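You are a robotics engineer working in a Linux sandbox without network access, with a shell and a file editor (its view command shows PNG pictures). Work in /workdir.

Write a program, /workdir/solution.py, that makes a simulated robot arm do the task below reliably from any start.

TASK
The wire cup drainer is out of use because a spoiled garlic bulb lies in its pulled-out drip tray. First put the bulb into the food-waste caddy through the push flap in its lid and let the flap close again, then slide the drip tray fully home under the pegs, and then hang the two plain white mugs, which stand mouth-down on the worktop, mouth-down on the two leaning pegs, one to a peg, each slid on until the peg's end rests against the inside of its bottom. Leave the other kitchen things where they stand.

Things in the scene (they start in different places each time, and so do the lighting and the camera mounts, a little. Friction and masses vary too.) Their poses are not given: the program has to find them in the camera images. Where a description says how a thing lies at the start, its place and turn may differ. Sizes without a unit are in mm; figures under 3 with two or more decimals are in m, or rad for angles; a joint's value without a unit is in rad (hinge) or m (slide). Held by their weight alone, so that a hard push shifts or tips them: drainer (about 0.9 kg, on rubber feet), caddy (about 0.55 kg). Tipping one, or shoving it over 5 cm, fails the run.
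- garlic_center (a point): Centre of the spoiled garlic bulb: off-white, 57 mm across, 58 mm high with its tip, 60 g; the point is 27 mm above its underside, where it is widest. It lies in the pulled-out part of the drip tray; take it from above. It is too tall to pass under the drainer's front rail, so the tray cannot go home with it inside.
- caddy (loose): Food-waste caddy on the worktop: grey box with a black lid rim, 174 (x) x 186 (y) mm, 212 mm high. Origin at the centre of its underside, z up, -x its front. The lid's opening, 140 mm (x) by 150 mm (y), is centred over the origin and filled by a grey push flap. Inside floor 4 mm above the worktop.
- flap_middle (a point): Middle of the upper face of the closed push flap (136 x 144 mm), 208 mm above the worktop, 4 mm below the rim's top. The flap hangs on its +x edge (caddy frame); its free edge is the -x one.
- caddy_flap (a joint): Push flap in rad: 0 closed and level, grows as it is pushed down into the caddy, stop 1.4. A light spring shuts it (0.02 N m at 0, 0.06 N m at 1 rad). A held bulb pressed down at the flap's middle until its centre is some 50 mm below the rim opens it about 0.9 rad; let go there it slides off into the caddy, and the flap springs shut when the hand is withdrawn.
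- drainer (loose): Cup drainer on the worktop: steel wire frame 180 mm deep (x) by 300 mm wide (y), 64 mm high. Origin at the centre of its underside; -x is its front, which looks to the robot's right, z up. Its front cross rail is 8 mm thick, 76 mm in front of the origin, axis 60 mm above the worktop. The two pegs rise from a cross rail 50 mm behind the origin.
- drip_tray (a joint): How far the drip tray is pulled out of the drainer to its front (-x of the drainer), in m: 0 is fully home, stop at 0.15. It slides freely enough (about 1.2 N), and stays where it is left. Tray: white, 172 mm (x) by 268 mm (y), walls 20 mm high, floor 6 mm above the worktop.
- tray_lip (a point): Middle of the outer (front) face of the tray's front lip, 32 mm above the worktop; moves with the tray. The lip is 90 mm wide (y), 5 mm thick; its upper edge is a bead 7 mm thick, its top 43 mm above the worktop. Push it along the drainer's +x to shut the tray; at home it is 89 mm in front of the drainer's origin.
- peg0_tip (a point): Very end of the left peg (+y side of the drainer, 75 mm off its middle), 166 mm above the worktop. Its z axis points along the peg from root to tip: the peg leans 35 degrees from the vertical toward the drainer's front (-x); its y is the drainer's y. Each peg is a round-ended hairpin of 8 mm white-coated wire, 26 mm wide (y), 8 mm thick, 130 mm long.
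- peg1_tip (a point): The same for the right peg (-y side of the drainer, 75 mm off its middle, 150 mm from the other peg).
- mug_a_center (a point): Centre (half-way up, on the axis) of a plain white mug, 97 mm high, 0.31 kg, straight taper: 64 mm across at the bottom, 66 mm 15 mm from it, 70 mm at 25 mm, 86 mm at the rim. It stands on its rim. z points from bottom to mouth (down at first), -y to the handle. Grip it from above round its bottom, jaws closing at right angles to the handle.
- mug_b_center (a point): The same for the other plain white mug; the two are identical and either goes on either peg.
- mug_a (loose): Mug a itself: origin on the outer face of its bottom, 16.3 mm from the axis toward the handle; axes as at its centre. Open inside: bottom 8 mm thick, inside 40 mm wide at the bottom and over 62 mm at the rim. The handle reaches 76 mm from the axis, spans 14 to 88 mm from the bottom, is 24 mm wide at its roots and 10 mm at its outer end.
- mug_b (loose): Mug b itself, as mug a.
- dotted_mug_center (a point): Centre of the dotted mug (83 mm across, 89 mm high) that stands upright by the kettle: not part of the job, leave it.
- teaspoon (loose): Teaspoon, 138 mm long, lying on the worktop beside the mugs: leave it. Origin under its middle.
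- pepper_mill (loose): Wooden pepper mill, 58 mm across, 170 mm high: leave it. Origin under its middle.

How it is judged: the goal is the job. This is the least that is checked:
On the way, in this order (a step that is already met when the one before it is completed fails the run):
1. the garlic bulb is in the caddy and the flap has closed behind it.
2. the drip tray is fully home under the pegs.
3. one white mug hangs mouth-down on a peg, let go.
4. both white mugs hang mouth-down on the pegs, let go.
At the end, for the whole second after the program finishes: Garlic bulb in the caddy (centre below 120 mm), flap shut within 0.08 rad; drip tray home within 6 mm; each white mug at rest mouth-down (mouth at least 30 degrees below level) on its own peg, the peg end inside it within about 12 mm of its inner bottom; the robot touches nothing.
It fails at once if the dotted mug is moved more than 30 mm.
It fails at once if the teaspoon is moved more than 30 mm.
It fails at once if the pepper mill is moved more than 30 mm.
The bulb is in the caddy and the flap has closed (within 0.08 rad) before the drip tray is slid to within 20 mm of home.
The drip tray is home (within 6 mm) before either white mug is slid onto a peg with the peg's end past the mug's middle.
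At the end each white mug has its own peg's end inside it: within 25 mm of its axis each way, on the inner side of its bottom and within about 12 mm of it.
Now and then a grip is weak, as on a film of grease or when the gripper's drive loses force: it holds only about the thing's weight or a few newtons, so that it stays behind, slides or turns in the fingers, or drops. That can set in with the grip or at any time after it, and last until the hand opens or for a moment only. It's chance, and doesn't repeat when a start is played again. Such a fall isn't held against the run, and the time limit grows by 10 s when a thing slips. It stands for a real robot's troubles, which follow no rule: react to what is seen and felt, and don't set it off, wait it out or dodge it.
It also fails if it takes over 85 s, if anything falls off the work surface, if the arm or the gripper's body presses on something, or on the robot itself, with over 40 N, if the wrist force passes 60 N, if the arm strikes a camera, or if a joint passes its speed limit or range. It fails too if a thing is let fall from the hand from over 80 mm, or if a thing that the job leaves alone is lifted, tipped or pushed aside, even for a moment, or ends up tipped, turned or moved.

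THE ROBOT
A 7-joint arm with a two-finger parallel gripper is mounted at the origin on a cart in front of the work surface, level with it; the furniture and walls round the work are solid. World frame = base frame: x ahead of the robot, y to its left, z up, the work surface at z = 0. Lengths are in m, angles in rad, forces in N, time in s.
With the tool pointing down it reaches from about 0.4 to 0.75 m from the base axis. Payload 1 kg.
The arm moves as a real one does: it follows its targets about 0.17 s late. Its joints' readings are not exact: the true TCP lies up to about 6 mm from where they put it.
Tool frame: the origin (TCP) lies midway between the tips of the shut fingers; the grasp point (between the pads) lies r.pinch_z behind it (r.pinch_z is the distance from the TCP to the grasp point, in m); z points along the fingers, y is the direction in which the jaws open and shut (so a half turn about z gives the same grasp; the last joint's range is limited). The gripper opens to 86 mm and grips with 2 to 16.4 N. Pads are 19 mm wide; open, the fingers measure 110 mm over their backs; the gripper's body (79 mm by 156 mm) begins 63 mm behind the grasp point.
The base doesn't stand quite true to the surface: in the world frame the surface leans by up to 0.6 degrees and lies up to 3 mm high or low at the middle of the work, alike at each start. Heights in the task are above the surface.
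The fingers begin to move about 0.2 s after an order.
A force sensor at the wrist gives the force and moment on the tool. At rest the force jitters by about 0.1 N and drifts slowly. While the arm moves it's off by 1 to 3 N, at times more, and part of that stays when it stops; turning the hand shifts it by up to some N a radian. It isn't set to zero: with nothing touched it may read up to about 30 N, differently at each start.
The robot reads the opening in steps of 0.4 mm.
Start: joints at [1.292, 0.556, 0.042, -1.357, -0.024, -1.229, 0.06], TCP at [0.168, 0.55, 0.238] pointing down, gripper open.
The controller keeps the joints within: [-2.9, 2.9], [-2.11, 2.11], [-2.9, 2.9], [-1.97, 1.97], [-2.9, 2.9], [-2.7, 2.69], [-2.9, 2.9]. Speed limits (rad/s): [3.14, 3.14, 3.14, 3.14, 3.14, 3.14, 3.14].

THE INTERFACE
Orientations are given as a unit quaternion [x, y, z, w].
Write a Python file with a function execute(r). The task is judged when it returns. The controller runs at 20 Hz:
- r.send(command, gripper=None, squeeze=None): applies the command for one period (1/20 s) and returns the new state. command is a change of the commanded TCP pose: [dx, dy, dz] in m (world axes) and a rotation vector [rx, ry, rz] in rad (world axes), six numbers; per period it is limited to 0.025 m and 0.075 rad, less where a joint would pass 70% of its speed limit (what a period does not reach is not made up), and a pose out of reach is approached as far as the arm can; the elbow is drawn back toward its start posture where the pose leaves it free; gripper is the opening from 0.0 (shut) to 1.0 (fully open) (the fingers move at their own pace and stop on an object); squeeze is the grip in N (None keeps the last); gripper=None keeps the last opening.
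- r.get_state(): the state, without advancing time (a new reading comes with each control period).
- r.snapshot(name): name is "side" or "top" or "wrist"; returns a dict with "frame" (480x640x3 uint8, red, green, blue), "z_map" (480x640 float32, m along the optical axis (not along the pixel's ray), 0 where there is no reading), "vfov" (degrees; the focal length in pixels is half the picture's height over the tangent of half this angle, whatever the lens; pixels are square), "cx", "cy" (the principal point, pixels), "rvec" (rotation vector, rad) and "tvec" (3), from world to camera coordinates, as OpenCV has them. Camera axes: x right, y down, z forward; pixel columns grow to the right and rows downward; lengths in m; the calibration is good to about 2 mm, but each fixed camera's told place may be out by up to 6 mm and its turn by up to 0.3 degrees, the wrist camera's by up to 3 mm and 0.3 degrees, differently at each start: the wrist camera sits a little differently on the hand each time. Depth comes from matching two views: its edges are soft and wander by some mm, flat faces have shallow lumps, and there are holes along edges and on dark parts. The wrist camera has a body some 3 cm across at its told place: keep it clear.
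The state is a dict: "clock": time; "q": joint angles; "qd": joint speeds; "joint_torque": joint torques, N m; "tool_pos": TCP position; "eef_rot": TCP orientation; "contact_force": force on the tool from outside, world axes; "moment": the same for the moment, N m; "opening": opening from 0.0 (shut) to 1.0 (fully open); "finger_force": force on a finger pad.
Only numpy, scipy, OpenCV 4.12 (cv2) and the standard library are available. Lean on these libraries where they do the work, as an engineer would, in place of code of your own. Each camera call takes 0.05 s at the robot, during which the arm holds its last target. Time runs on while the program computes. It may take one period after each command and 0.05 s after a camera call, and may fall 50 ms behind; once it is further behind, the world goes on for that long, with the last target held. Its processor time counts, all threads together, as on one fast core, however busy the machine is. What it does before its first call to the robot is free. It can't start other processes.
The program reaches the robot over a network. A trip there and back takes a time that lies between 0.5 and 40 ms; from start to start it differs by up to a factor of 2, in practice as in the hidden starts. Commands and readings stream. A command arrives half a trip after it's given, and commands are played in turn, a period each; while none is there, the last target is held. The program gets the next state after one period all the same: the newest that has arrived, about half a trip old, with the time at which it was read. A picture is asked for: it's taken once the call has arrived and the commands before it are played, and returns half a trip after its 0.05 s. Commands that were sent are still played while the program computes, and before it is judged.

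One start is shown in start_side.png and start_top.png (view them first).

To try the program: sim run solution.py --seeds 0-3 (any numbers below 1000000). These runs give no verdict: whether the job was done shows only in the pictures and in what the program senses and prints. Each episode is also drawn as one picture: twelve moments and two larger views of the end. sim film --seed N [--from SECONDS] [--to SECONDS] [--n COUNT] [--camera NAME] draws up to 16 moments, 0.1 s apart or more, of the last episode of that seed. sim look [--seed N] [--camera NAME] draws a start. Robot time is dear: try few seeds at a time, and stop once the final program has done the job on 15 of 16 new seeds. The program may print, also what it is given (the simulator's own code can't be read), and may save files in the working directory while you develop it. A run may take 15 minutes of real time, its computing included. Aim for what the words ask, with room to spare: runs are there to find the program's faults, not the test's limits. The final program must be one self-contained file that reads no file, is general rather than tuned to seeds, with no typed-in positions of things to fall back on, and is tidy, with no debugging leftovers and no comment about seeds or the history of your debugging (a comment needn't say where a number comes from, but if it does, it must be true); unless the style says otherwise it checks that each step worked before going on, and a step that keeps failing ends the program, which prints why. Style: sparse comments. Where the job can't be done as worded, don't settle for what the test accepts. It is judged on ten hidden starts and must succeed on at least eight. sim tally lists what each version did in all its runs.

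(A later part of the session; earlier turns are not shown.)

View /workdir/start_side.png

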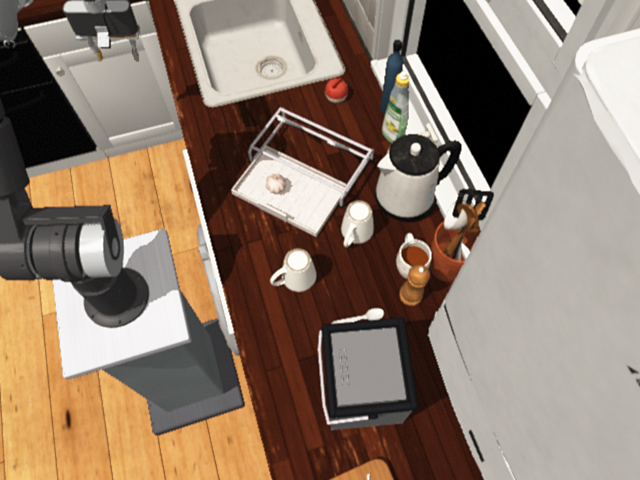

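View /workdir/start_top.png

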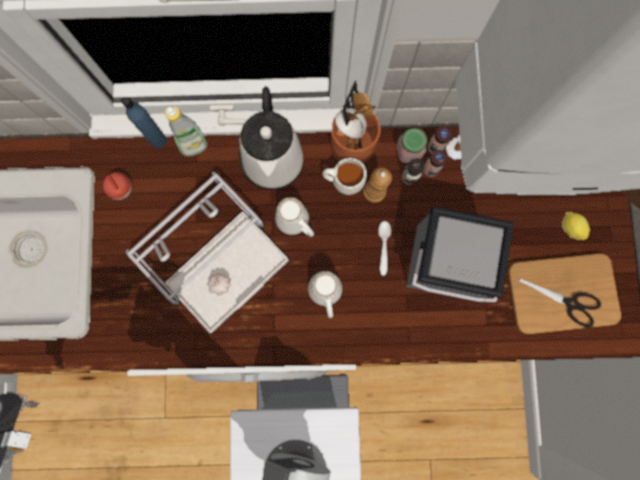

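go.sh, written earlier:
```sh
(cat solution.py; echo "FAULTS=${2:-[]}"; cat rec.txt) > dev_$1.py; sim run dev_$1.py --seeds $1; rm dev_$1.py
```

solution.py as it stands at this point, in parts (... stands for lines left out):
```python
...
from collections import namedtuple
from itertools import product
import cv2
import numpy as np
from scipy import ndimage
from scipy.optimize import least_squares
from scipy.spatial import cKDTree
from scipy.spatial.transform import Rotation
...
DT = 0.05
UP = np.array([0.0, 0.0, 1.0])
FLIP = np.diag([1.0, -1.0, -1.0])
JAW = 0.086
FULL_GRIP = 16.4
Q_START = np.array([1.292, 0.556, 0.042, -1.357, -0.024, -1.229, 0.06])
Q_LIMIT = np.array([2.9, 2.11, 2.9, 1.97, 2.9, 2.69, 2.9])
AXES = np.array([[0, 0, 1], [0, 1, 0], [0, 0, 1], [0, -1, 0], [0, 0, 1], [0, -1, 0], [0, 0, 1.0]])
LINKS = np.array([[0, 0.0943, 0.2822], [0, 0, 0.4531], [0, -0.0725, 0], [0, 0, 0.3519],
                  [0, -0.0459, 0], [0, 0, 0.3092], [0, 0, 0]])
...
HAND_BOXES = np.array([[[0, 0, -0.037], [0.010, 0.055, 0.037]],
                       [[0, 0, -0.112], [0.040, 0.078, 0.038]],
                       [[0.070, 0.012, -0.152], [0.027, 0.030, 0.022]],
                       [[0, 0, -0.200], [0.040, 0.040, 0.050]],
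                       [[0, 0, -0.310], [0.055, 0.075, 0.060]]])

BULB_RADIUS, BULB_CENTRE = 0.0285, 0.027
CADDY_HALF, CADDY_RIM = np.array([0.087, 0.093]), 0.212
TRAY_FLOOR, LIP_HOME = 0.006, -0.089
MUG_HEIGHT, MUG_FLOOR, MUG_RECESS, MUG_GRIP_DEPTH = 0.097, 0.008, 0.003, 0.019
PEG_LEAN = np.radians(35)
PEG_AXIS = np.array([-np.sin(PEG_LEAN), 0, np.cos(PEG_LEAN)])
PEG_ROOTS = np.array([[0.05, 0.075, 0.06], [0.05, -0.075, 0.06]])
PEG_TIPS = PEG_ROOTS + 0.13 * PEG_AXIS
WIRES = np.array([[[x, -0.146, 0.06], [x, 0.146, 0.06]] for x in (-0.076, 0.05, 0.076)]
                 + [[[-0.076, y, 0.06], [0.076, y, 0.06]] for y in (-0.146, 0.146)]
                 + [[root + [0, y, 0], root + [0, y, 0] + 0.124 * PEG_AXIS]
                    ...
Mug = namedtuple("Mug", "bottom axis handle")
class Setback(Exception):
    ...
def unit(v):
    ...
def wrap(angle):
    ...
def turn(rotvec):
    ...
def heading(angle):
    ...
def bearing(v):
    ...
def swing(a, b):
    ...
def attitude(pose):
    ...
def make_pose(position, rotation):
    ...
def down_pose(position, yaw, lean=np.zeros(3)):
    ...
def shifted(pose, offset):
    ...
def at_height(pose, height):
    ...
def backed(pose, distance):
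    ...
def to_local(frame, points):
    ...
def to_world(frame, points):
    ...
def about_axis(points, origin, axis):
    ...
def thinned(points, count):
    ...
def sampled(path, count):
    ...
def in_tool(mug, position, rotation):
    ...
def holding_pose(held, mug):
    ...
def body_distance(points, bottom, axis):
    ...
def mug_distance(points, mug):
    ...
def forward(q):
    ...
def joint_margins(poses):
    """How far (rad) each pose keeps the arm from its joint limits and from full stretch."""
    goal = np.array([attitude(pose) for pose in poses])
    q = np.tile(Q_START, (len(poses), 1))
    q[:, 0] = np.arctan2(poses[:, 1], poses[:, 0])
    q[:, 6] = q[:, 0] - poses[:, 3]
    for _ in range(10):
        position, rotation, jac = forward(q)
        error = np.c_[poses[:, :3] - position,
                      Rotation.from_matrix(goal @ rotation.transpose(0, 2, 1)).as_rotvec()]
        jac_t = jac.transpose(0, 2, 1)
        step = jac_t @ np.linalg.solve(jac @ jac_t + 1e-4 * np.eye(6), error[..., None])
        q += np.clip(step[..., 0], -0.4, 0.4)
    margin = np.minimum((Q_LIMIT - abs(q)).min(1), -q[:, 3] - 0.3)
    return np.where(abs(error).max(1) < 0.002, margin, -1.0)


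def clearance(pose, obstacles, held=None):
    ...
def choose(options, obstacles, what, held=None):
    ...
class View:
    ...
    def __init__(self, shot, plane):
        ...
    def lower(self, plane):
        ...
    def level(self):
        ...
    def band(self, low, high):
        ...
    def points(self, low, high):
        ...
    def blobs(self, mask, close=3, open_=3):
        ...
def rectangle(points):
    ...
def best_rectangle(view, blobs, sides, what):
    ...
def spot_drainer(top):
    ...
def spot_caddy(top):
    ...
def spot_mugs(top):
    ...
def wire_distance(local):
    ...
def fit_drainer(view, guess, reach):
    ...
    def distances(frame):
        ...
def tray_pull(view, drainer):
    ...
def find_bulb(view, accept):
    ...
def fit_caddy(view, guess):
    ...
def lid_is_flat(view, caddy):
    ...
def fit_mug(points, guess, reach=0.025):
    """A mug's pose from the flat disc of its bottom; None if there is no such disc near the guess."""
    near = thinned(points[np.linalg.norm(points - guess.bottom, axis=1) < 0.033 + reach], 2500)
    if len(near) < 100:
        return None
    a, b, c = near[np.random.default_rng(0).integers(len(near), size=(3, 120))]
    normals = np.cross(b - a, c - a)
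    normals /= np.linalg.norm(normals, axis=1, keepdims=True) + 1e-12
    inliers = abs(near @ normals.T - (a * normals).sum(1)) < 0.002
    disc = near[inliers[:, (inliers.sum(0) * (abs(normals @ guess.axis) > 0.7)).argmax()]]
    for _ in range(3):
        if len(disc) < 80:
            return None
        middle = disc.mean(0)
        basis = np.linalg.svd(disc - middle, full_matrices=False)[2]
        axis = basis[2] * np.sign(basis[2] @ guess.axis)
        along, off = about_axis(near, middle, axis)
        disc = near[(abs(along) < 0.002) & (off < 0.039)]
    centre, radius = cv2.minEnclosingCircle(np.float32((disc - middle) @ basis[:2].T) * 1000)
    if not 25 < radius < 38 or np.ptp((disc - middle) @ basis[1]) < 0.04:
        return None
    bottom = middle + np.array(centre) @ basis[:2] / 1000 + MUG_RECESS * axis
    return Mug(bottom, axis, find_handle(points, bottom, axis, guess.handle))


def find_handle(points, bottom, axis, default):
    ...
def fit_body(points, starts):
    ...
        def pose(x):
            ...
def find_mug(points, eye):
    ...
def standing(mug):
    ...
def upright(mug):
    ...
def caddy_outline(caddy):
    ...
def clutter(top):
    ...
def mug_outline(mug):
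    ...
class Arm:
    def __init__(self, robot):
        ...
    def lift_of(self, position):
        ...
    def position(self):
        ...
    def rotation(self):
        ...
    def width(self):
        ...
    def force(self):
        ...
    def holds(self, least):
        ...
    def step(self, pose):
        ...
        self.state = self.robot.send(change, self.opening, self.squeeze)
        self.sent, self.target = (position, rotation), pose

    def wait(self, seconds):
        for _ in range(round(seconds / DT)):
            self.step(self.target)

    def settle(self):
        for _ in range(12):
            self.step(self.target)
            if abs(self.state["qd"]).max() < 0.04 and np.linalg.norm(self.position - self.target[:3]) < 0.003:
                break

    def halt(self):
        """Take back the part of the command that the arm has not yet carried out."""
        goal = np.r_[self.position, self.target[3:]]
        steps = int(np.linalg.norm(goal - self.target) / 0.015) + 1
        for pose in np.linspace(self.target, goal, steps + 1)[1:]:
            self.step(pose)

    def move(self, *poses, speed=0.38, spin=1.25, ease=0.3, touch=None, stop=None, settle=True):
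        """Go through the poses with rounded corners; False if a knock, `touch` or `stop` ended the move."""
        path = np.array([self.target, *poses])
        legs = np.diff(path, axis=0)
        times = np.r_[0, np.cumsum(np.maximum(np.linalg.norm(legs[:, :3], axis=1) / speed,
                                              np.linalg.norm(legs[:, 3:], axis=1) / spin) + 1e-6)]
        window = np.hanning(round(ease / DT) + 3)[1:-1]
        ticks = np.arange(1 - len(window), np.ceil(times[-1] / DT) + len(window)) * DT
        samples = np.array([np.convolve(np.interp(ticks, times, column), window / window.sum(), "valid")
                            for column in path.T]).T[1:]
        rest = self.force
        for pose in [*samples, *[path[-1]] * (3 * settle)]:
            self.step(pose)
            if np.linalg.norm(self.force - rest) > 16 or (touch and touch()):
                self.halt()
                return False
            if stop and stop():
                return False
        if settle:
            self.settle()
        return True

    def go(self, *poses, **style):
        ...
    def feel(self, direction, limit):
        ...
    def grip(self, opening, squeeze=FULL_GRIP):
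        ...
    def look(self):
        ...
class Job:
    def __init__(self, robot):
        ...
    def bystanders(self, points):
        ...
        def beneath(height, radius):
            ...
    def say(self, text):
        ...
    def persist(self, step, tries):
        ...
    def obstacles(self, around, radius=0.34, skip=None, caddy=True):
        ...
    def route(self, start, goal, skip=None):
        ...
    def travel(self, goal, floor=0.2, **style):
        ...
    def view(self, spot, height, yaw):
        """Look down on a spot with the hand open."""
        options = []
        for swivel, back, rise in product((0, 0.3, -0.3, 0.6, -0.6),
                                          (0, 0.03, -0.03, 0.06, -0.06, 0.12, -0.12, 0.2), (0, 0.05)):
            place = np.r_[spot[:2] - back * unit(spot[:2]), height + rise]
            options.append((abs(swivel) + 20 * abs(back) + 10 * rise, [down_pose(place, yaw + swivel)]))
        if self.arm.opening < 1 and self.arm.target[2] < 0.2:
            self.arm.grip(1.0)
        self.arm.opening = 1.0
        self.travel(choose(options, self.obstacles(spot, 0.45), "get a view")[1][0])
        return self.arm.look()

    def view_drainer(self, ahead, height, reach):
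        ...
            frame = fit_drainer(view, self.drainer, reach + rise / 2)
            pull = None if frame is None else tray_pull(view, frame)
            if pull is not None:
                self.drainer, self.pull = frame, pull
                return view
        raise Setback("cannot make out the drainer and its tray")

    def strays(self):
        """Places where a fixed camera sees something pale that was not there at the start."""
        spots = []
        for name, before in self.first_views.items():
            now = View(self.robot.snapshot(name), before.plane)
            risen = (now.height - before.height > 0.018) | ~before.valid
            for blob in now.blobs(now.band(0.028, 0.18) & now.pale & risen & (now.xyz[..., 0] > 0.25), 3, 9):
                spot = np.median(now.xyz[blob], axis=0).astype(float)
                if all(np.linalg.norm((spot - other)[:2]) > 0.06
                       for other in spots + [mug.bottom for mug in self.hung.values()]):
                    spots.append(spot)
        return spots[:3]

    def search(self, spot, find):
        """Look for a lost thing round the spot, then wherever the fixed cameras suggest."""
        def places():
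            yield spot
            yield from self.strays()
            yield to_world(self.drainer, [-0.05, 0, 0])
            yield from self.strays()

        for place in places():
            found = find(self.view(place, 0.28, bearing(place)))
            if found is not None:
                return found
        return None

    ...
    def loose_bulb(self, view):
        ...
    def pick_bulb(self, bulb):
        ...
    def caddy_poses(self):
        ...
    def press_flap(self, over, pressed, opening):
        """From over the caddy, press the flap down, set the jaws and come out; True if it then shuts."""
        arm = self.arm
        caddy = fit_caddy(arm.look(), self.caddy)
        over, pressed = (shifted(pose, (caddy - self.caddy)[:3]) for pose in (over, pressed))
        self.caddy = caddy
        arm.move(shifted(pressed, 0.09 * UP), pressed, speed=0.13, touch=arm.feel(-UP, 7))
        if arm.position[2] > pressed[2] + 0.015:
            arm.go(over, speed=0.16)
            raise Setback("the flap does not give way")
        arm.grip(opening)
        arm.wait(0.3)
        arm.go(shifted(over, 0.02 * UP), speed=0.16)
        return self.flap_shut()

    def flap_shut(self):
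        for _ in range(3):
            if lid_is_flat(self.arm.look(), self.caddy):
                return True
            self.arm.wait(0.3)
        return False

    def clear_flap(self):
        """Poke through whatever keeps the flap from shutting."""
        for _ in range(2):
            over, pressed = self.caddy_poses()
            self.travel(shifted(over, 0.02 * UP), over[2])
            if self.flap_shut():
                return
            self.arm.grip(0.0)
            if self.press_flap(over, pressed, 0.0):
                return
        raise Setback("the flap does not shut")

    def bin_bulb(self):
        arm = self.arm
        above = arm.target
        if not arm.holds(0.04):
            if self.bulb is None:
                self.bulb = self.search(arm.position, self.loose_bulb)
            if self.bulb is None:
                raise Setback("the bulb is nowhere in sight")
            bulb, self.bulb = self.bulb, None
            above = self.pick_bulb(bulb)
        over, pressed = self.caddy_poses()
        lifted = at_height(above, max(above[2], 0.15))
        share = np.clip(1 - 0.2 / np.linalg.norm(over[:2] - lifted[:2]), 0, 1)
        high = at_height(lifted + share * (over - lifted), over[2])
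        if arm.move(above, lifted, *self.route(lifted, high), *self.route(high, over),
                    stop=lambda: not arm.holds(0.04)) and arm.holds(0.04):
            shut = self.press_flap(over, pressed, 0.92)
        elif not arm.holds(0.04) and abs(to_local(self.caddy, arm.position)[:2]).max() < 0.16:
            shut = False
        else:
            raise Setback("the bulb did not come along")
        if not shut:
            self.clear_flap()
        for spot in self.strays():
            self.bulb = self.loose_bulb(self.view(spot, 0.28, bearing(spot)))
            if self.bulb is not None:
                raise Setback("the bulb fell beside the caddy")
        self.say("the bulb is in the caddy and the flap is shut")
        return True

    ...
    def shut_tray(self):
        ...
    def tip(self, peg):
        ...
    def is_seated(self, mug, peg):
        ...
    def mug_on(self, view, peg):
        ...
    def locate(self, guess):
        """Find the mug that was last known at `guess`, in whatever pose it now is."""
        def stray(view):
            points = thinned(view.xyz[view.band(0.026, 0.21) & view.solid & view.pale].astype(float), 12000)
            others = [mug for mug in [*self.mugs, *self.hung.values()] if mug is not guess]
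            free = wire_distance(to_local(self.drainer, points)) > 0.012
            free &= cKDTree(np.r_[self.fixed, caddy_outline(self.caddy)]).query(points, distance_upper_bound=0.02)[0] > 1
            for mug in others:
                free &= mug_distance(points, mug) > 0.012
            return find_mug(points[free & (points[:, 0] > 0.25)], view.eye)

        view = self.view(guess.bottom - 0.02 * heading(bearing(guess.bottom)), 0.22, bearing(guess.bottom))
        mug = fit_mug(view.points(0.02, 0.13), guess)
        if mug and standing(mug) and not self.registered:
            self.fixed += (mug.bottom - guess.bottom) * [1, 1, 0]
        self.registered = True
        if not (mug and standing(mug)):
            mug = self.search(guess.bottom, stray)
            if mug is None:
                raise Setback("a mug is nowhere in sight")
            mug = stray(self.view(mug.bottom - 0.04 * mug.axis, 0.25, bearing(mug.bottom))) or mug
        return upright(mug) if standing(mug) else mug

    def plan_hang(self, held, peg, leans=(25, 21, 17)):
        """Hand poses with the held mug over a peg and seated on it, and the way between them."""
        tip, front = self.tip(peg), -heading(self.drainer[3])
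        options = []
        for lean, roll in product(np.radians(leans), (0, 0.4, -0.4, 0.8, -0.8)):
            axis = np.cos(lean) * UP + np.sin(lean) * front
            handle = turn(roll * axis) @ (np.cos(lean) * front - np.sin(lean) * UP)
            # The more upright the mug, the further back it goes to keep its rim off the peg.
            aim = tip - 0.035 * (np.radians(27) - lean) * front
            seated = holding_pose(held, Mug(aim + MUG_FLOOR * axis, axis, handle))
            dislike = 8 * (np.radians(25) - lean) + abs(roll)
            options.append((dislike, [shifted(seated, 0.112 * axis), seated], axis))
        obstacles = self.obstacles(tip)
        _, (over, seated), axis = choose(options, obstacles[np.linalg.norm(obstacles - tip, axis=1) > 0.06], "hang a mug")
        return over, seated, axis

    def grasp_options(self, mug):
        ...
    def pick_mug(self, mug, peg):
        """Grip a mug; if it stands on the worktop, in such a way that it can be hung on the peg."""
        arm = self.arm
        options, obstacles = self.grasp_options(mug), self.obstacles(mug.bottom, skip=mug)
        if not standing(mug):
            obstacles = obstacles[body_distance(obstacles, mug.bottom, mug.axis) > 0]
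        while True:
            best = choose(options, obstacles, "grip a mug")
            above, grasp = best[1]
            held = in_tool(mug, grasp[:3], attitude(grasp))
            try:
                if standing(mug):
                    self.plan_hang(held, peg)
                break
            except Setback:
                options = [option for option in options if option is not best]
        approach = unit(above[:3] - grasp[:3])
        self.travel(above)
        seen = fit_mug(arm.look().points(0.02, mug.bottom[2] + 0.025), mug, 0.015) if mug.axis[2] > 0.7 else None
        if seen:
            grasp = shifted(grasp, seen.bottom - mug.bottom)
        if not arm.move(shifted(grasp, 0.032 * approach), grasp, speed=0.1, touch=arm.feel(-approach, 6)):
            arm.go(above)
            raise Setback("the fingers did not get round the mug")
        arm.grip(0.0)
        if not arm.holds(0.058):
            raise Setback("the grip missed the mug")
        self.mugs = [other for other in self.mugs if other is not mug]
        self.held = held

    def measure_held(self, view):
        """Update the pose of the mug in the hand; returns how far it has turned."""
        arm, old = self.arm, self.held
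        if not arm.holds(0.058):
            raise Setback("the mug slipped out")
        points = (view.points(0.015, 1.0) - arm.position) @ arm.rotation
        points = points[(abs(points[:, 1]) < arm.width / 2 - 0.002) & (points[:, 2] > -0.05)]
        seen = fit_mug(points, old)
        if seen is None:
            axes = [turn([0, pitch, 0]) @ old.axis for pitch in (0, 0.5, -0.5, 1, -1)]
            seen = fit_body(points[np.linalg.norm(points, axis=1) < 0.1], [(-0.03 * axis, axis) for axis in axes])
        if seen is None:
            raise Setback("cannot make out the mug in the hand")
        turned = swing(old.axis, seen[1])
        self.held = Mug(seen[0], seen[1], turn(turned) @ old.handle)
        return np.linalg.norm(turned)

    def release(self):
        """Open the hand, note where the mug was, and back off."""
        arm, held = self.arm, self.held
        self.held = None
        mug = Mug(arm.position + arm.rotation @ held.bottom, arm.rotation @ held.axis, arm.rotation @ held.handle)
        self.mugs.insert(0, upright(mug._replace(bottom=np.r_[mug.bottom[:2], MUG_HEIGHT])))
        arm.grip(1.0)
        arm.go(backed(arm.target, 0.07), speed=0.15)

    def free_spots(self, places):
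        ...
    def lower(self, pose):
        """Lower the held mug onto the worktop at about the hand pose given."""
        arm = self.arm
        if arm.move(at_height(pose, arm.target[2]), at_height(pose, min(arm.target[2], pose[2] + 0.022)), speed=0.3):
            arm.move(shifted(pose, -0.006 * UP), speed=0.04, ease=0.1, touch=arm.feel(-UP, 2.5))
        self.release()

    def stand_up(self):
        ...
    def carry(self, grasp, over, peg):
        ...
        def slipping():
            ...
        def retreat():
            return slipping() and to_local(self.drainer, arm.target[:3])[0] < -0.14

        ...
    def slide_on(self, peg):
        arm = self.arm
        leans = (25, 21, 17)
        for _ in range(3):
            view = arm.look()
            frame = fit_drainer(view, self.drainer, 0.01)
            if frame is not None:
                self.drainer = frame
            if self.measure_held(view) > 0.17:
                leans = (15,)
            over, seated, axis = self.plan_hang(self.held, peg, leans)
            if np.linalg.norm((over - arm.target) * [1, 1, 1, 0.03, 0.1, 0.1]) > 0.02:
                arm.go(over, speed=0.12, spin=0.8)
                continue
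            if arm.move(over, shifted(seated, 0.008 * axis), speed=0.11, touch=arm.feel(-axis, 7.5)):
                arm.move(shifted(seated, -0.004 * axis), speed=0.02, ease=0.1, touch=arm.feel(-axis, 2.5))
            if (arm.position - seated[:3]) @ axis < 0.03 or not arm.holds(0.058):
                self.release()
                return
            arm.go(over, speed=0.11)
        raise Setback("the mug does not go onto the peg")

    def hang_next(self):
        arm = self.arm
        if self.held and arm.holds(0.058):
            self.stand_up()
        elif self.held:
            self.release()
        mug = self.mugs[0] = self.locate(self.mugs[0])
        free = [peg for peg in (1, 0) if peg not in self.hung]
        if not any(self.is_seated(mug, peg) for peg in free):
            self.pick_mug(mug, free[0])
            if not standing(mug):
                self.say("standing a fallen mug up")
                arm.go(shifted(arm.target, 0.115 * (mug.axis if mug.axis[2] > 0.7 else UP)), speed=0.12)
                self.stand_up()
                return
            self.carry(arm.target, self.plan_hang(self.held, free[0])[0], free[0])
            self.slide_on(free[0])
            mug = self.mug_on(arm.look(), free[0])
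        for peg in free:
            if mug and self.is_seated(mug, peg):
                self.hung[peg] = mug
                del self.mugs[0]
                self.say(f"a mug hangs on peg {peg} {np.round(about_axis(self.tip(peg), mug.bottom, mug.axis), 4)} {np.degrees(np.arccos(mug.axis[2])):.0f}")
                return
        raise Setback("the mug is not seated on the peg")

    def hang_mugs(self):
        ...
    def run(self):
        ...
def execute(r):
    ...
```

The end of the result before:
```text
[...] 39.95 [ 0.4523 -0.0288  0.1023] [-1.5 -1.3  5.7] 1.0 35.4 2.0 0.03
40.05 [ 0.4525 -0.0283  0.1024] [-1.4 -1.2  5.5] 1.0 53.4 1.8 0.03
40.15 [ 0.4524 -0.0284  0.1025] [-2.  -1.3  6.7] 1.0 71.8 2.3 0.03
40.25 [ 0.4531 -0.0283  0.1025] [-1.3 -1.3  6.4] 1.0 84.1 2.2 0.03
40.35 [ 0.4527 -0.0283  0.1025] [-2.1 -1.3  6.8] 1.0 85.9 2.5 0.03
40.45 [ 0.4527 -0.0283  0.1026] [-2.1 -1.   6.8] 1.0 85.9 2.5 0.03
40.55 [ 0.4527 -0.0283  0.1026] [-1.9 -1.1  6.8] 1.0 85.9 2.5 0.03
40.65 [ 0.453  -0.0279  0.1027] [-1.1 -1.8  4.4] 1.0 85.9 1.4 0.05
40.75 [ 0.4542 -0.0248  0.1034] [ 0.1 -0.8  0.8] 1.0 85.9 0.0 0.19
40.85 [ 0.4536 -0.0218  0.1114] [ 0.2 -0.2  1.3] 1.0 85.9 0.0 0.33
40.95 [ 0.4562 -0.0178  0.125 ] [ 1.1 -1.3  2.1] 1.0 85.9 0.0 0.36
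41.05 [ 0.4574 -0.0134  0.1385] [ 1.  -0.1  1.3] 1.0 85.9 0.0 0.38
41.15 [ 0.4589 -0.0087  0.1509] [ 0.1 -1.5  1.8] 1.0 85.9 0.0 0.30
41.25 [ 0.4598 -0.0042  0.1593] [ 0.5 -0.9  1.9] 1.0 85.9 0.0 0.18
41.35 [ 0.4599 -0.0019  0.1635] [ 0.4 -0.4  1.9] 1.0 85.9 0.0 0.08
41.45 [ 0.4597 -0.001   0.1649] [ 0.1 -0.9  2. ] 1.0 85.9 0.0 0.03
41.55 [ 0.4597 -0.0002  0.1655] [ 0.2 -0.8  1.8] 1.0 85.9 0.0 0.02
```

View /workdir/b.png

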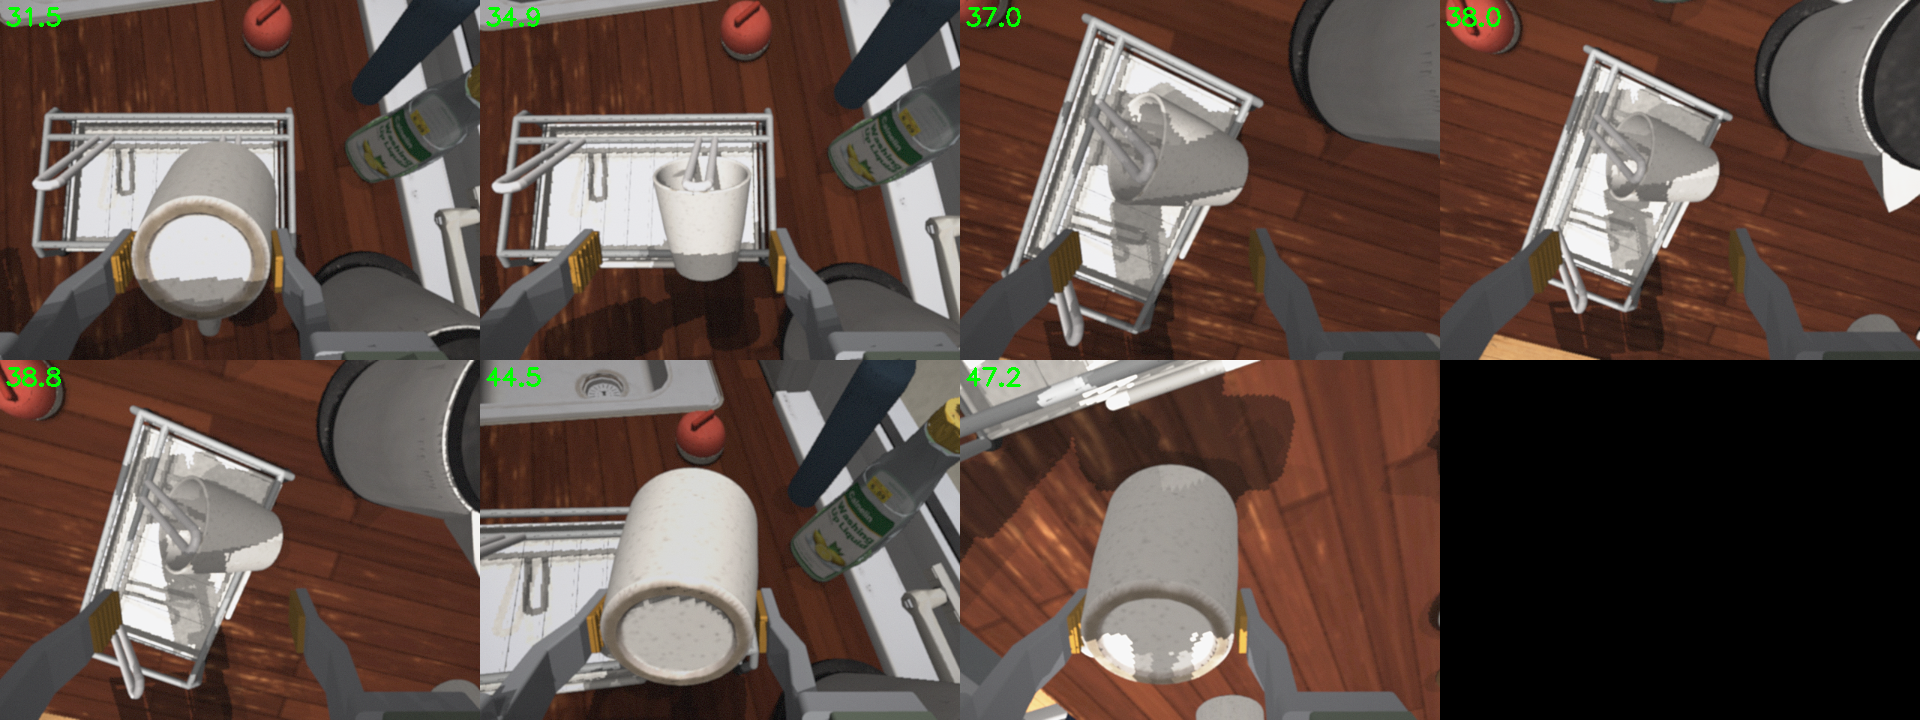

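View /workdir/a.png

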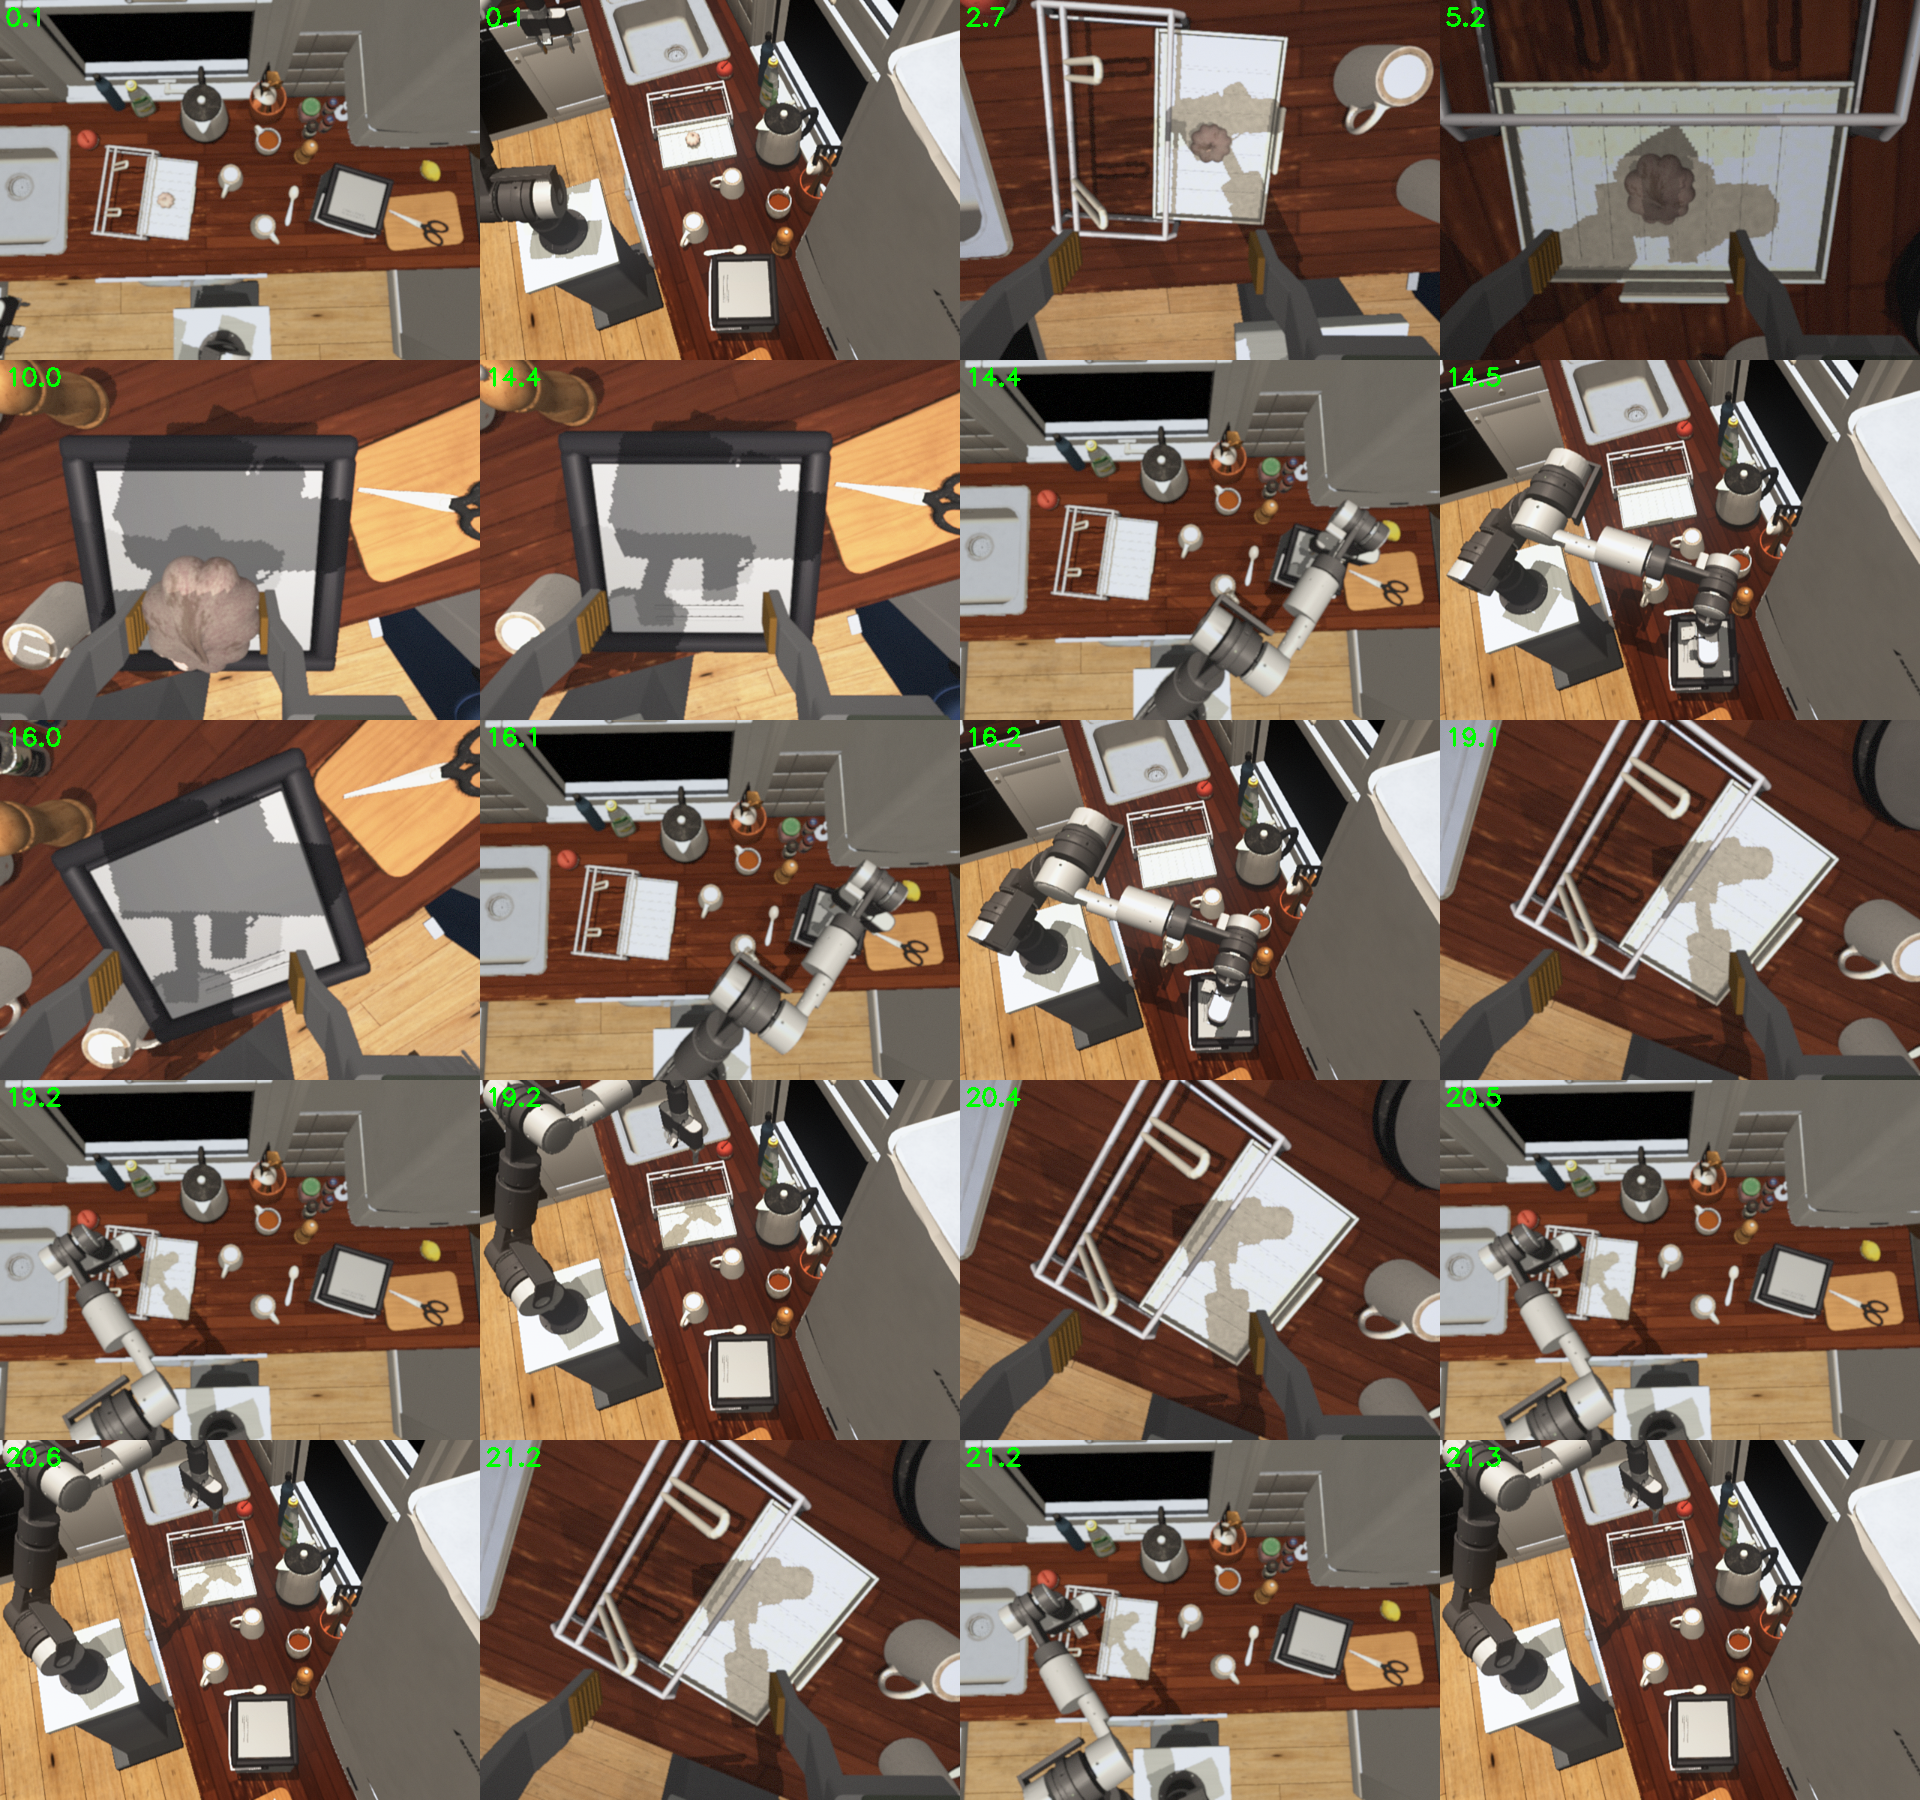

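```bash
cd /workdir; cat > ed.py <<'E'
s=open('solution.py').read()
def rep(a,b):
    global s
    assert s.count(a)==1,(s.count(a),a)
    s=s.replace(a,b)
def between(a,b,new):
    global s
    i=s.index(a);j=s.index(b,i) if b else len(s)
    s=s[:i]+new+s[j:]
def save(): open('solution.py','w').write(s)
E
python3 - <<'E'
from ed import *
between("    def strays(","    def search(",'''    def strays(self):
        """Places where a fixed camera sees something pale that was not there at the start."""
        tall = np.r_[self.fixed[self.fixed[:, 2] > 0.03], caddy_outline(self.caddy)]
        tall, spots = cKDTree(tall[:, :2]), []
        for name, before in self.first_views.items():
            now = View(self.robot.snapshot(name), before.plane)
            risen = before.valid & (now.height - before.height > 0.018)
            for blob in now.blobs(now.band(0.028, 0.18) & now.pale & risen, 3, 9):
                spot = np.median(now.xyz[blob], axis=0).astype(float)
                known = spots + [mug.bottom for mug in self.hung.values()]
                if (spot[0] > 0.25 and np.linalg.norm(spot[:2]) < 0.85 and tall.query(spot[:2])[0] > 0.015
                        and all(np.linalg.norm((spot - other)[:2]) > 0.06 for other in known)):
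                    spots.append(spot)
        return spots[:3]

''')
rep('''set the jaws and come out; True if it then shuts."""''','''set the jaws and come out.

        Returns whether the bulb was still in the hand when the flap was open.
        """''')
rep('''        arm.grip(opening)
        arm.wait(0.3)
        arm.go(shifted(over, 0.02 * UP), speed=0.16)
        return self.flap_shut()
''','''        delivered = arm.holds(0.04)
        arm.grip(opening)
        arm.wait(0.3)
        arm.go(shifted(over, 0.02 * UP), speed=0.18)
        return delivered
''')
between("    def clear_flap","    def bin_bulb",'''    def clear_flap(self):
        """See that the flap shuts, poking through whatever keeps it open."""
        over, pressed = self.caddy_poses()
        if np.linalg.norm(self.arm.target - over) > 0.05:
            self.travel(shifted(over, 0.02 * UP), over[2])
        for _ in range(2):
            if self.flap_shut():
                return
            self.arm.grip(0.0)
            self.press_flap(*self.caddy_poses(), 0.0)
        if not self.flap_shut():
            raise Setback("the flap does not shut")

''')
between("        if arm.move(above, lifted,","        self.say(\"the bulb is in",'''        arrived = arm.holds(0.04) and arm.move(above, lifted, *self.route(lifted, high), *self.route(high, over),
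                                               stop=lambda: not arm.holds(0.04))
        if not arrived and (arm.holds(0.04) or abs(to_local(self.caddy, arm.position)[:2]).max() > 0.17):
            raise Setback("the bulb did not come along")
        delivered = arrived and arm.holds(0.04) and self.press_flap(over, pressed, 0.92)
        self.clear_flap()
        if not delivered:
            self.say("the bulb dropped at the caddy")
            self.bulb = self.search(to_world(self.caddy, [0, 0.2, 0]), self.loose_bulb)
            if self.bulb is not None:
                raise Setback("the bulb fell beside the caddy")
''')
# motion
rep("speed=0.38, spin=1.25","speed=0.42, spin=1.4")
between("        times = np.r_[0, np.cumsum(np.maximum(","        window =",'''        last_joint = np.diff(np.arctan2(path[:, 1], path[:, 0]) - path[:, 3])
        durations = np.max([np.linalg.norm(legs[:, :3], axis=1) / speed,
                            np.linalg.norm(legs[:, 3:], axis=1) / spin, abs(last_joint) / 1.7], axis=0)
        times = np.r_[0, np.cumsum(durations + 1e-6)]
''')
between("    def settle(","    def halt(",'''    def settle(self):
        for _ in range(12):
            self.step(self.target)
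            still = abs(self.state["qd"]).max() < 0.04
            miss = np.linalg.norm(self.position - self.target[:3])
            twist = Rotation.from_matrix(self.rotation @ self.sent[1].T).magnitude()
            if still and miss < 0.003 and twist < 0.03:
                return
        if still and (miss > 0.008 or twist > 0.03):
            # The controller has dropped part of the motion, so order the rest again.
            goal = self.target
            self.sent = np.array(self.state["tool_pos"]), self.rotation
            self.target = make_pose(self.position, self.rotation)
            self.target[3] = goal[3] + wrap(self.target[3] - goal[3])
            self.move(goal, speed=0.1, spin=0.6, settle=False)
            self.wait(0.3)

''')
# mugs
rep('''        if len(disc) < 80:
            return None
        middle = disc.mean(0)
''','''        if len(disc) < 80:
            return None
        middle = disc.mean(0)
        near = thinned(points[np.linalg.norm(points - middle, axis=1) < 0.045], 2500)
''')
rep("mug = self.search(guess.bottom, stray)","mug = stray(view) or self.search(guess.bottom, stray)")
between("    def plan_hang","        obstacles = self.obstacles(tip)",'''    def plan_hang(self, held, peg, leans=HANG_LEANS):
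        """Hand poses with the held mug over a peg and seated on it, and the mug's final axis.

        The mug comes over the peg's end nearly upright and leans as it goes on. The more it
        leans, the nearer to its upper wall the end is put, as that is how it hangs at rest.
        """
        tip, front = self.tip(peg), -heading(self.drainer[3])

        def place(lean, roll, height, forward):
            axis = np.cos(lean) * UP + np.sin(lean) * front
            downhill = np.cos(lean) * front - np.sin(lean) * UP
            return Mug(tip + height * axis + forward * downhill, axis, turn(roll * axis) @ downhill)

        options = []
        for lean, roll in product(leans, (0, 0.4, -0.4, 0.8, -0.8)):
            over = place(np.radians(10), roll, MUG_HEIGHT + 0.024, -0.003)
            seated = place(np.radians(lean), roll, MUG_FLOOR, np.interp(lean, [15, 21, 31], [-0.003, 0, 0.01]))
            poses = [holding_pose(held, over), holding_pose(held, seated)]
            options.append((0.12 * (leans[0] - lean) + abs(roll), poses, seated.axis))
''')
rep("PEG_LEAN = ","HANG_LEANS = (31, 26, 21, 17)\nPEG_LEAN = ")
rep("leans = (25, 21, 17)","leans = HANG_LEANS")
rep('''        arm.grip(1.0)
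        arm.go(backed(arm.target, 0.07), speed=0.15)
''','''        if arm.holds(0.058):
            arm.grip(1.0)
        arm.go(backed(arm.target, 0.07), speed=0.18)
''')
between("        if arm.move(at_height(pose, arm.target[2])","        self.release()",'''        near = at_height(pose, min(arm.target[2], pose[2] + 0.022))
        if arm.move(at_height(pose, arm.target[2]), near, speed=0.3, stop=self.dropped):
            arm.move(shifted(pose, -0.006 * UP), speed=0.04, ease=0.1, touch=arm.feel(-UP, 2.5), stop=self.dropped)
''')
rep("    def release(self):",'''    def dropped(self):
        return not self.arm.holds(0.058)

    def release(self):''')
between("            if arm.move(over, shifted(seated, 0.008","                self.release()",'''            near = seated + 0.075 * (over - seated)
            if arm.move(over, near, speed=0.12, touch=arm.feel(-axis, 7.5), stop=self.dropped):
                arm.move(shifted(seated, -0.004 * axis), speed=0.025, ease=0.1,
                         touch=arm.feel(-axis, 2.5), stop=self.dropped)
            self.say(f"seat {(arm.position - seated[:3]) @ axis:.4f} {np.degrees(np.arccos(axis[2])):.0f}")
            if (arm.position - seated[:3]) @ axis < 0.03 or self.dropped():
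''')
rep('''            return slipping() and to_local(self.drainer, arm.target[:3])[0] < -0.14
''','''            return self.dropped() or (slipping() and to_local(self.drainer, arm.target[:3])[0] < -0.14)
''')
rep("            mug = self.mug_on(arm.look(), free[0])\n","""            for _ in range(10):
                mug = self.mug_on(arm.look(), free[0])
                arm.wait(0.05)
                print(np.round(to_local(self.drainer,mug.bottom)*1000,1),np.round(np.degrees(mug.axis@turn(self.drainer[3]*UP)),1)[:2])
""")
import ed
ed.s=ed.s.replace("not arm.holds(0.058)","self.dropped()").replace("arm.holds(0.058)","not self.dropped()").replace("return not self.not self.dropped()","return not self.arm.holds(0.058)")
save()
E
grep -n "dropped()\|0.058" solution.py; sh go.sh 8-9
```

```text
1005:        if self.dropped():
1013:        if self.dropped():
1028:        return not self.arm.holds(0.058)
1036:        if not self.dropped():
1102:            return self.dropped() or (slipping() and to_local(self.drainer, arm.target[:3])[0] < -0.14)
1106:        if not self.dropped() and slipping():
1131:            if (arm.position - seated[:3]) @ axis < 0.03 or self.dropped():
1139:        if self.held and not self.dropped():
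seed 8: stopped at 53.19 s: the program stopped with an error, or used up its computing time (53.19 s, 0.62 s of it while the program computed)
  peaks (forces smoothed over 0.04 s; joint_speed as a share of its limit): {'wrist_N': 4.52, 'joint_speed': 0.55}
  printed:
    Traceback (most recent call last):
      File "/workdir/dev_8-9.py", line 1226, in execute
        pickle.dump(dict(log=log,shots=shots),open(name,'wb'))
        ~~~~~~~~~~~^^^^^^^^^^^^^^^^^^^^^^^^^^^^^^^^^^^^^^^^^^^
    OSError: [Errno 27] File too large
    faults {}
     13.7 s  the bulb is in the caddy and the flap is shut
     22.9 s  the tray is home (1.3 mm)
     34.0 s  seat -0.0005 31
    [-42.5 -77.8 162. ] [-35.5  -5.1]
    [-43.2 -77.7 161.5] [-35.6  -5.1]
    [-42.7 -78.  161.8] [-35.2  -6.2]
    [-42.6 -76.6 162.1] [-35.7  -5.5]
    [-41.7 -77.7 162.5] [-34.7  -6.8]
    [-41.8 -77.7 162.6] [-35.4  -5.1]
    [-42.5 -77.5 162. ] [-35.4  -4.6]
    [-42.  -77.7 162.4] [-34.2  -5.7]
    [-42.9 -77.5 161.8] [-34.8  -6.1]
    [-42.2 -77.3 162.3] [-35.6  -4.4]
     36.7 s  a mug hangs on peg 1 [-0.0079  0.0165] 39
     48.2 s  seat -0.0015 31
    [-41.6  72.3 163.1] [-34.6  -2.4]
    [-42.   72.7 162.9] [-33.6  -1.7]
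    [-41.8  72.9 163.1] [-34.7  -2.1]
    [-42.4  72.  162.7] [-34.5  -1.5]
    [-41.5  71.7 163.4] [-34.7  -2.1]
    [-42.   72.6 163. ] [-34.5  -1.1]
    [-41.3  71.7 163.4] [-34.6  -1.5]
    [-42.3  72.2 162.7] [-34.7  -2. ]
    [-41.9  71.9 163. ] [-34.4  -1.7]
    [-42.8  72.  162.2] [-33.5  -1.5]
     50.9 s  a mug hangs on peg 0 [-0.0072  0.0175] 36
     53.1 s  final 0 [-0.0072  0.0161] 37 -0.0004
     53.1 s  final 1 [-0.0063  0.015 ] 37 -0.0004
     53.1 s  done
    data/r_905463461.pkl
seed 9: stopped at 56.81 s: the program stopped with an error, or used up its computing time (56.81 s, 0.66 s of it while the program computed)
  peaks (forces smoothed over 0.04 s; joint_speed as a share of its limit): {'wrist_N': 8.29, 'joint_speed': 0.56}
  printed:
    Traceback (most recent call last):
      File "/workdir/dev_8-9.py", line 1226, in execute
        pickle.dump(dict(log=log,shots=shots),open(name,'wb'))
        ~~~~~~~~~~~^^^^^^^^^^^^^^^^^^^^^^^^^^^^^^^^^^^^^^^^^^^
    OSError: [Errno 27] File too large
    faults {}
     13.6 s  the bulb is in the caddy and the flap is shut
     22.9 s  the tray is home (0.9 mm)
     34.9 s  seat 0.0003 31
    [-44.8 -78.9 161.1] [-35.9  -6.4]
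    [-44.5 -79.2 161.4] [-36.2  -6.2]
    [-44.4 -78.6 161.5] [-36.1  -5.8]
    [-44.4 -78.6 161.5] [-35.6  -6.8]
    [-44.4 -78.7 161.5] [-35.6  -6.8]
    [-44.5 -79.1 161.5] [-35.7  -5.4]
    [-44.2 -78.4 161.6] [-35.4  -7.3]
    [-45.1 -78.4 161. ] [-36.1  -6. ]
    [-45.5 -78.4 160.8] [-36.2  -5.9]
    [-45.4 -78.5 160.7] [-35.2  -6.6]
     37.6 s  a mug hangs on peg 1 [-0.0087  0.0201] 39
     51.3 s  seat 0.0005 31
    [-44.3  70.9 161.6] [-37.3  -7.3]
    [-43.   71.5 162.7] [-36.2  -7.9]
    [-44.4  69.5 161.2] [-37.1  -7.1]
    [-44.8  70.4 161. ] [-37.3  -7.4]
    [-44.2  70.9 161.5] [-37.4  -8. ]
    [-44.   68.8 161.5] [-37.   -7.9]
    [-43.   72.  162.8] [-36.4  -7.6]
    [-43.1  72.1 162.7] [-36.5  -8. ]
    [-44.6  70.4 161.3] [-36.4  -8. ]
    [-43.5  72.1 162.5] [-36.9  -7.2]
     54.0 s  a mug hangs on peg 0 [-0.0096  0.0171] 41
     56.7 s  final 0 [-0.0082  0.0185] 41 0.0002
     56.7 s  final 1 [-0.0073  0.0168] 38 0.0002
     56.7 s  done
    data/r_919284973.pkl
seed 8 drawn, picture: /workdir/pics/film_19_8.png
seed 9 drawn, picture: /workdir/pics/film_19_9.png
2 run
```

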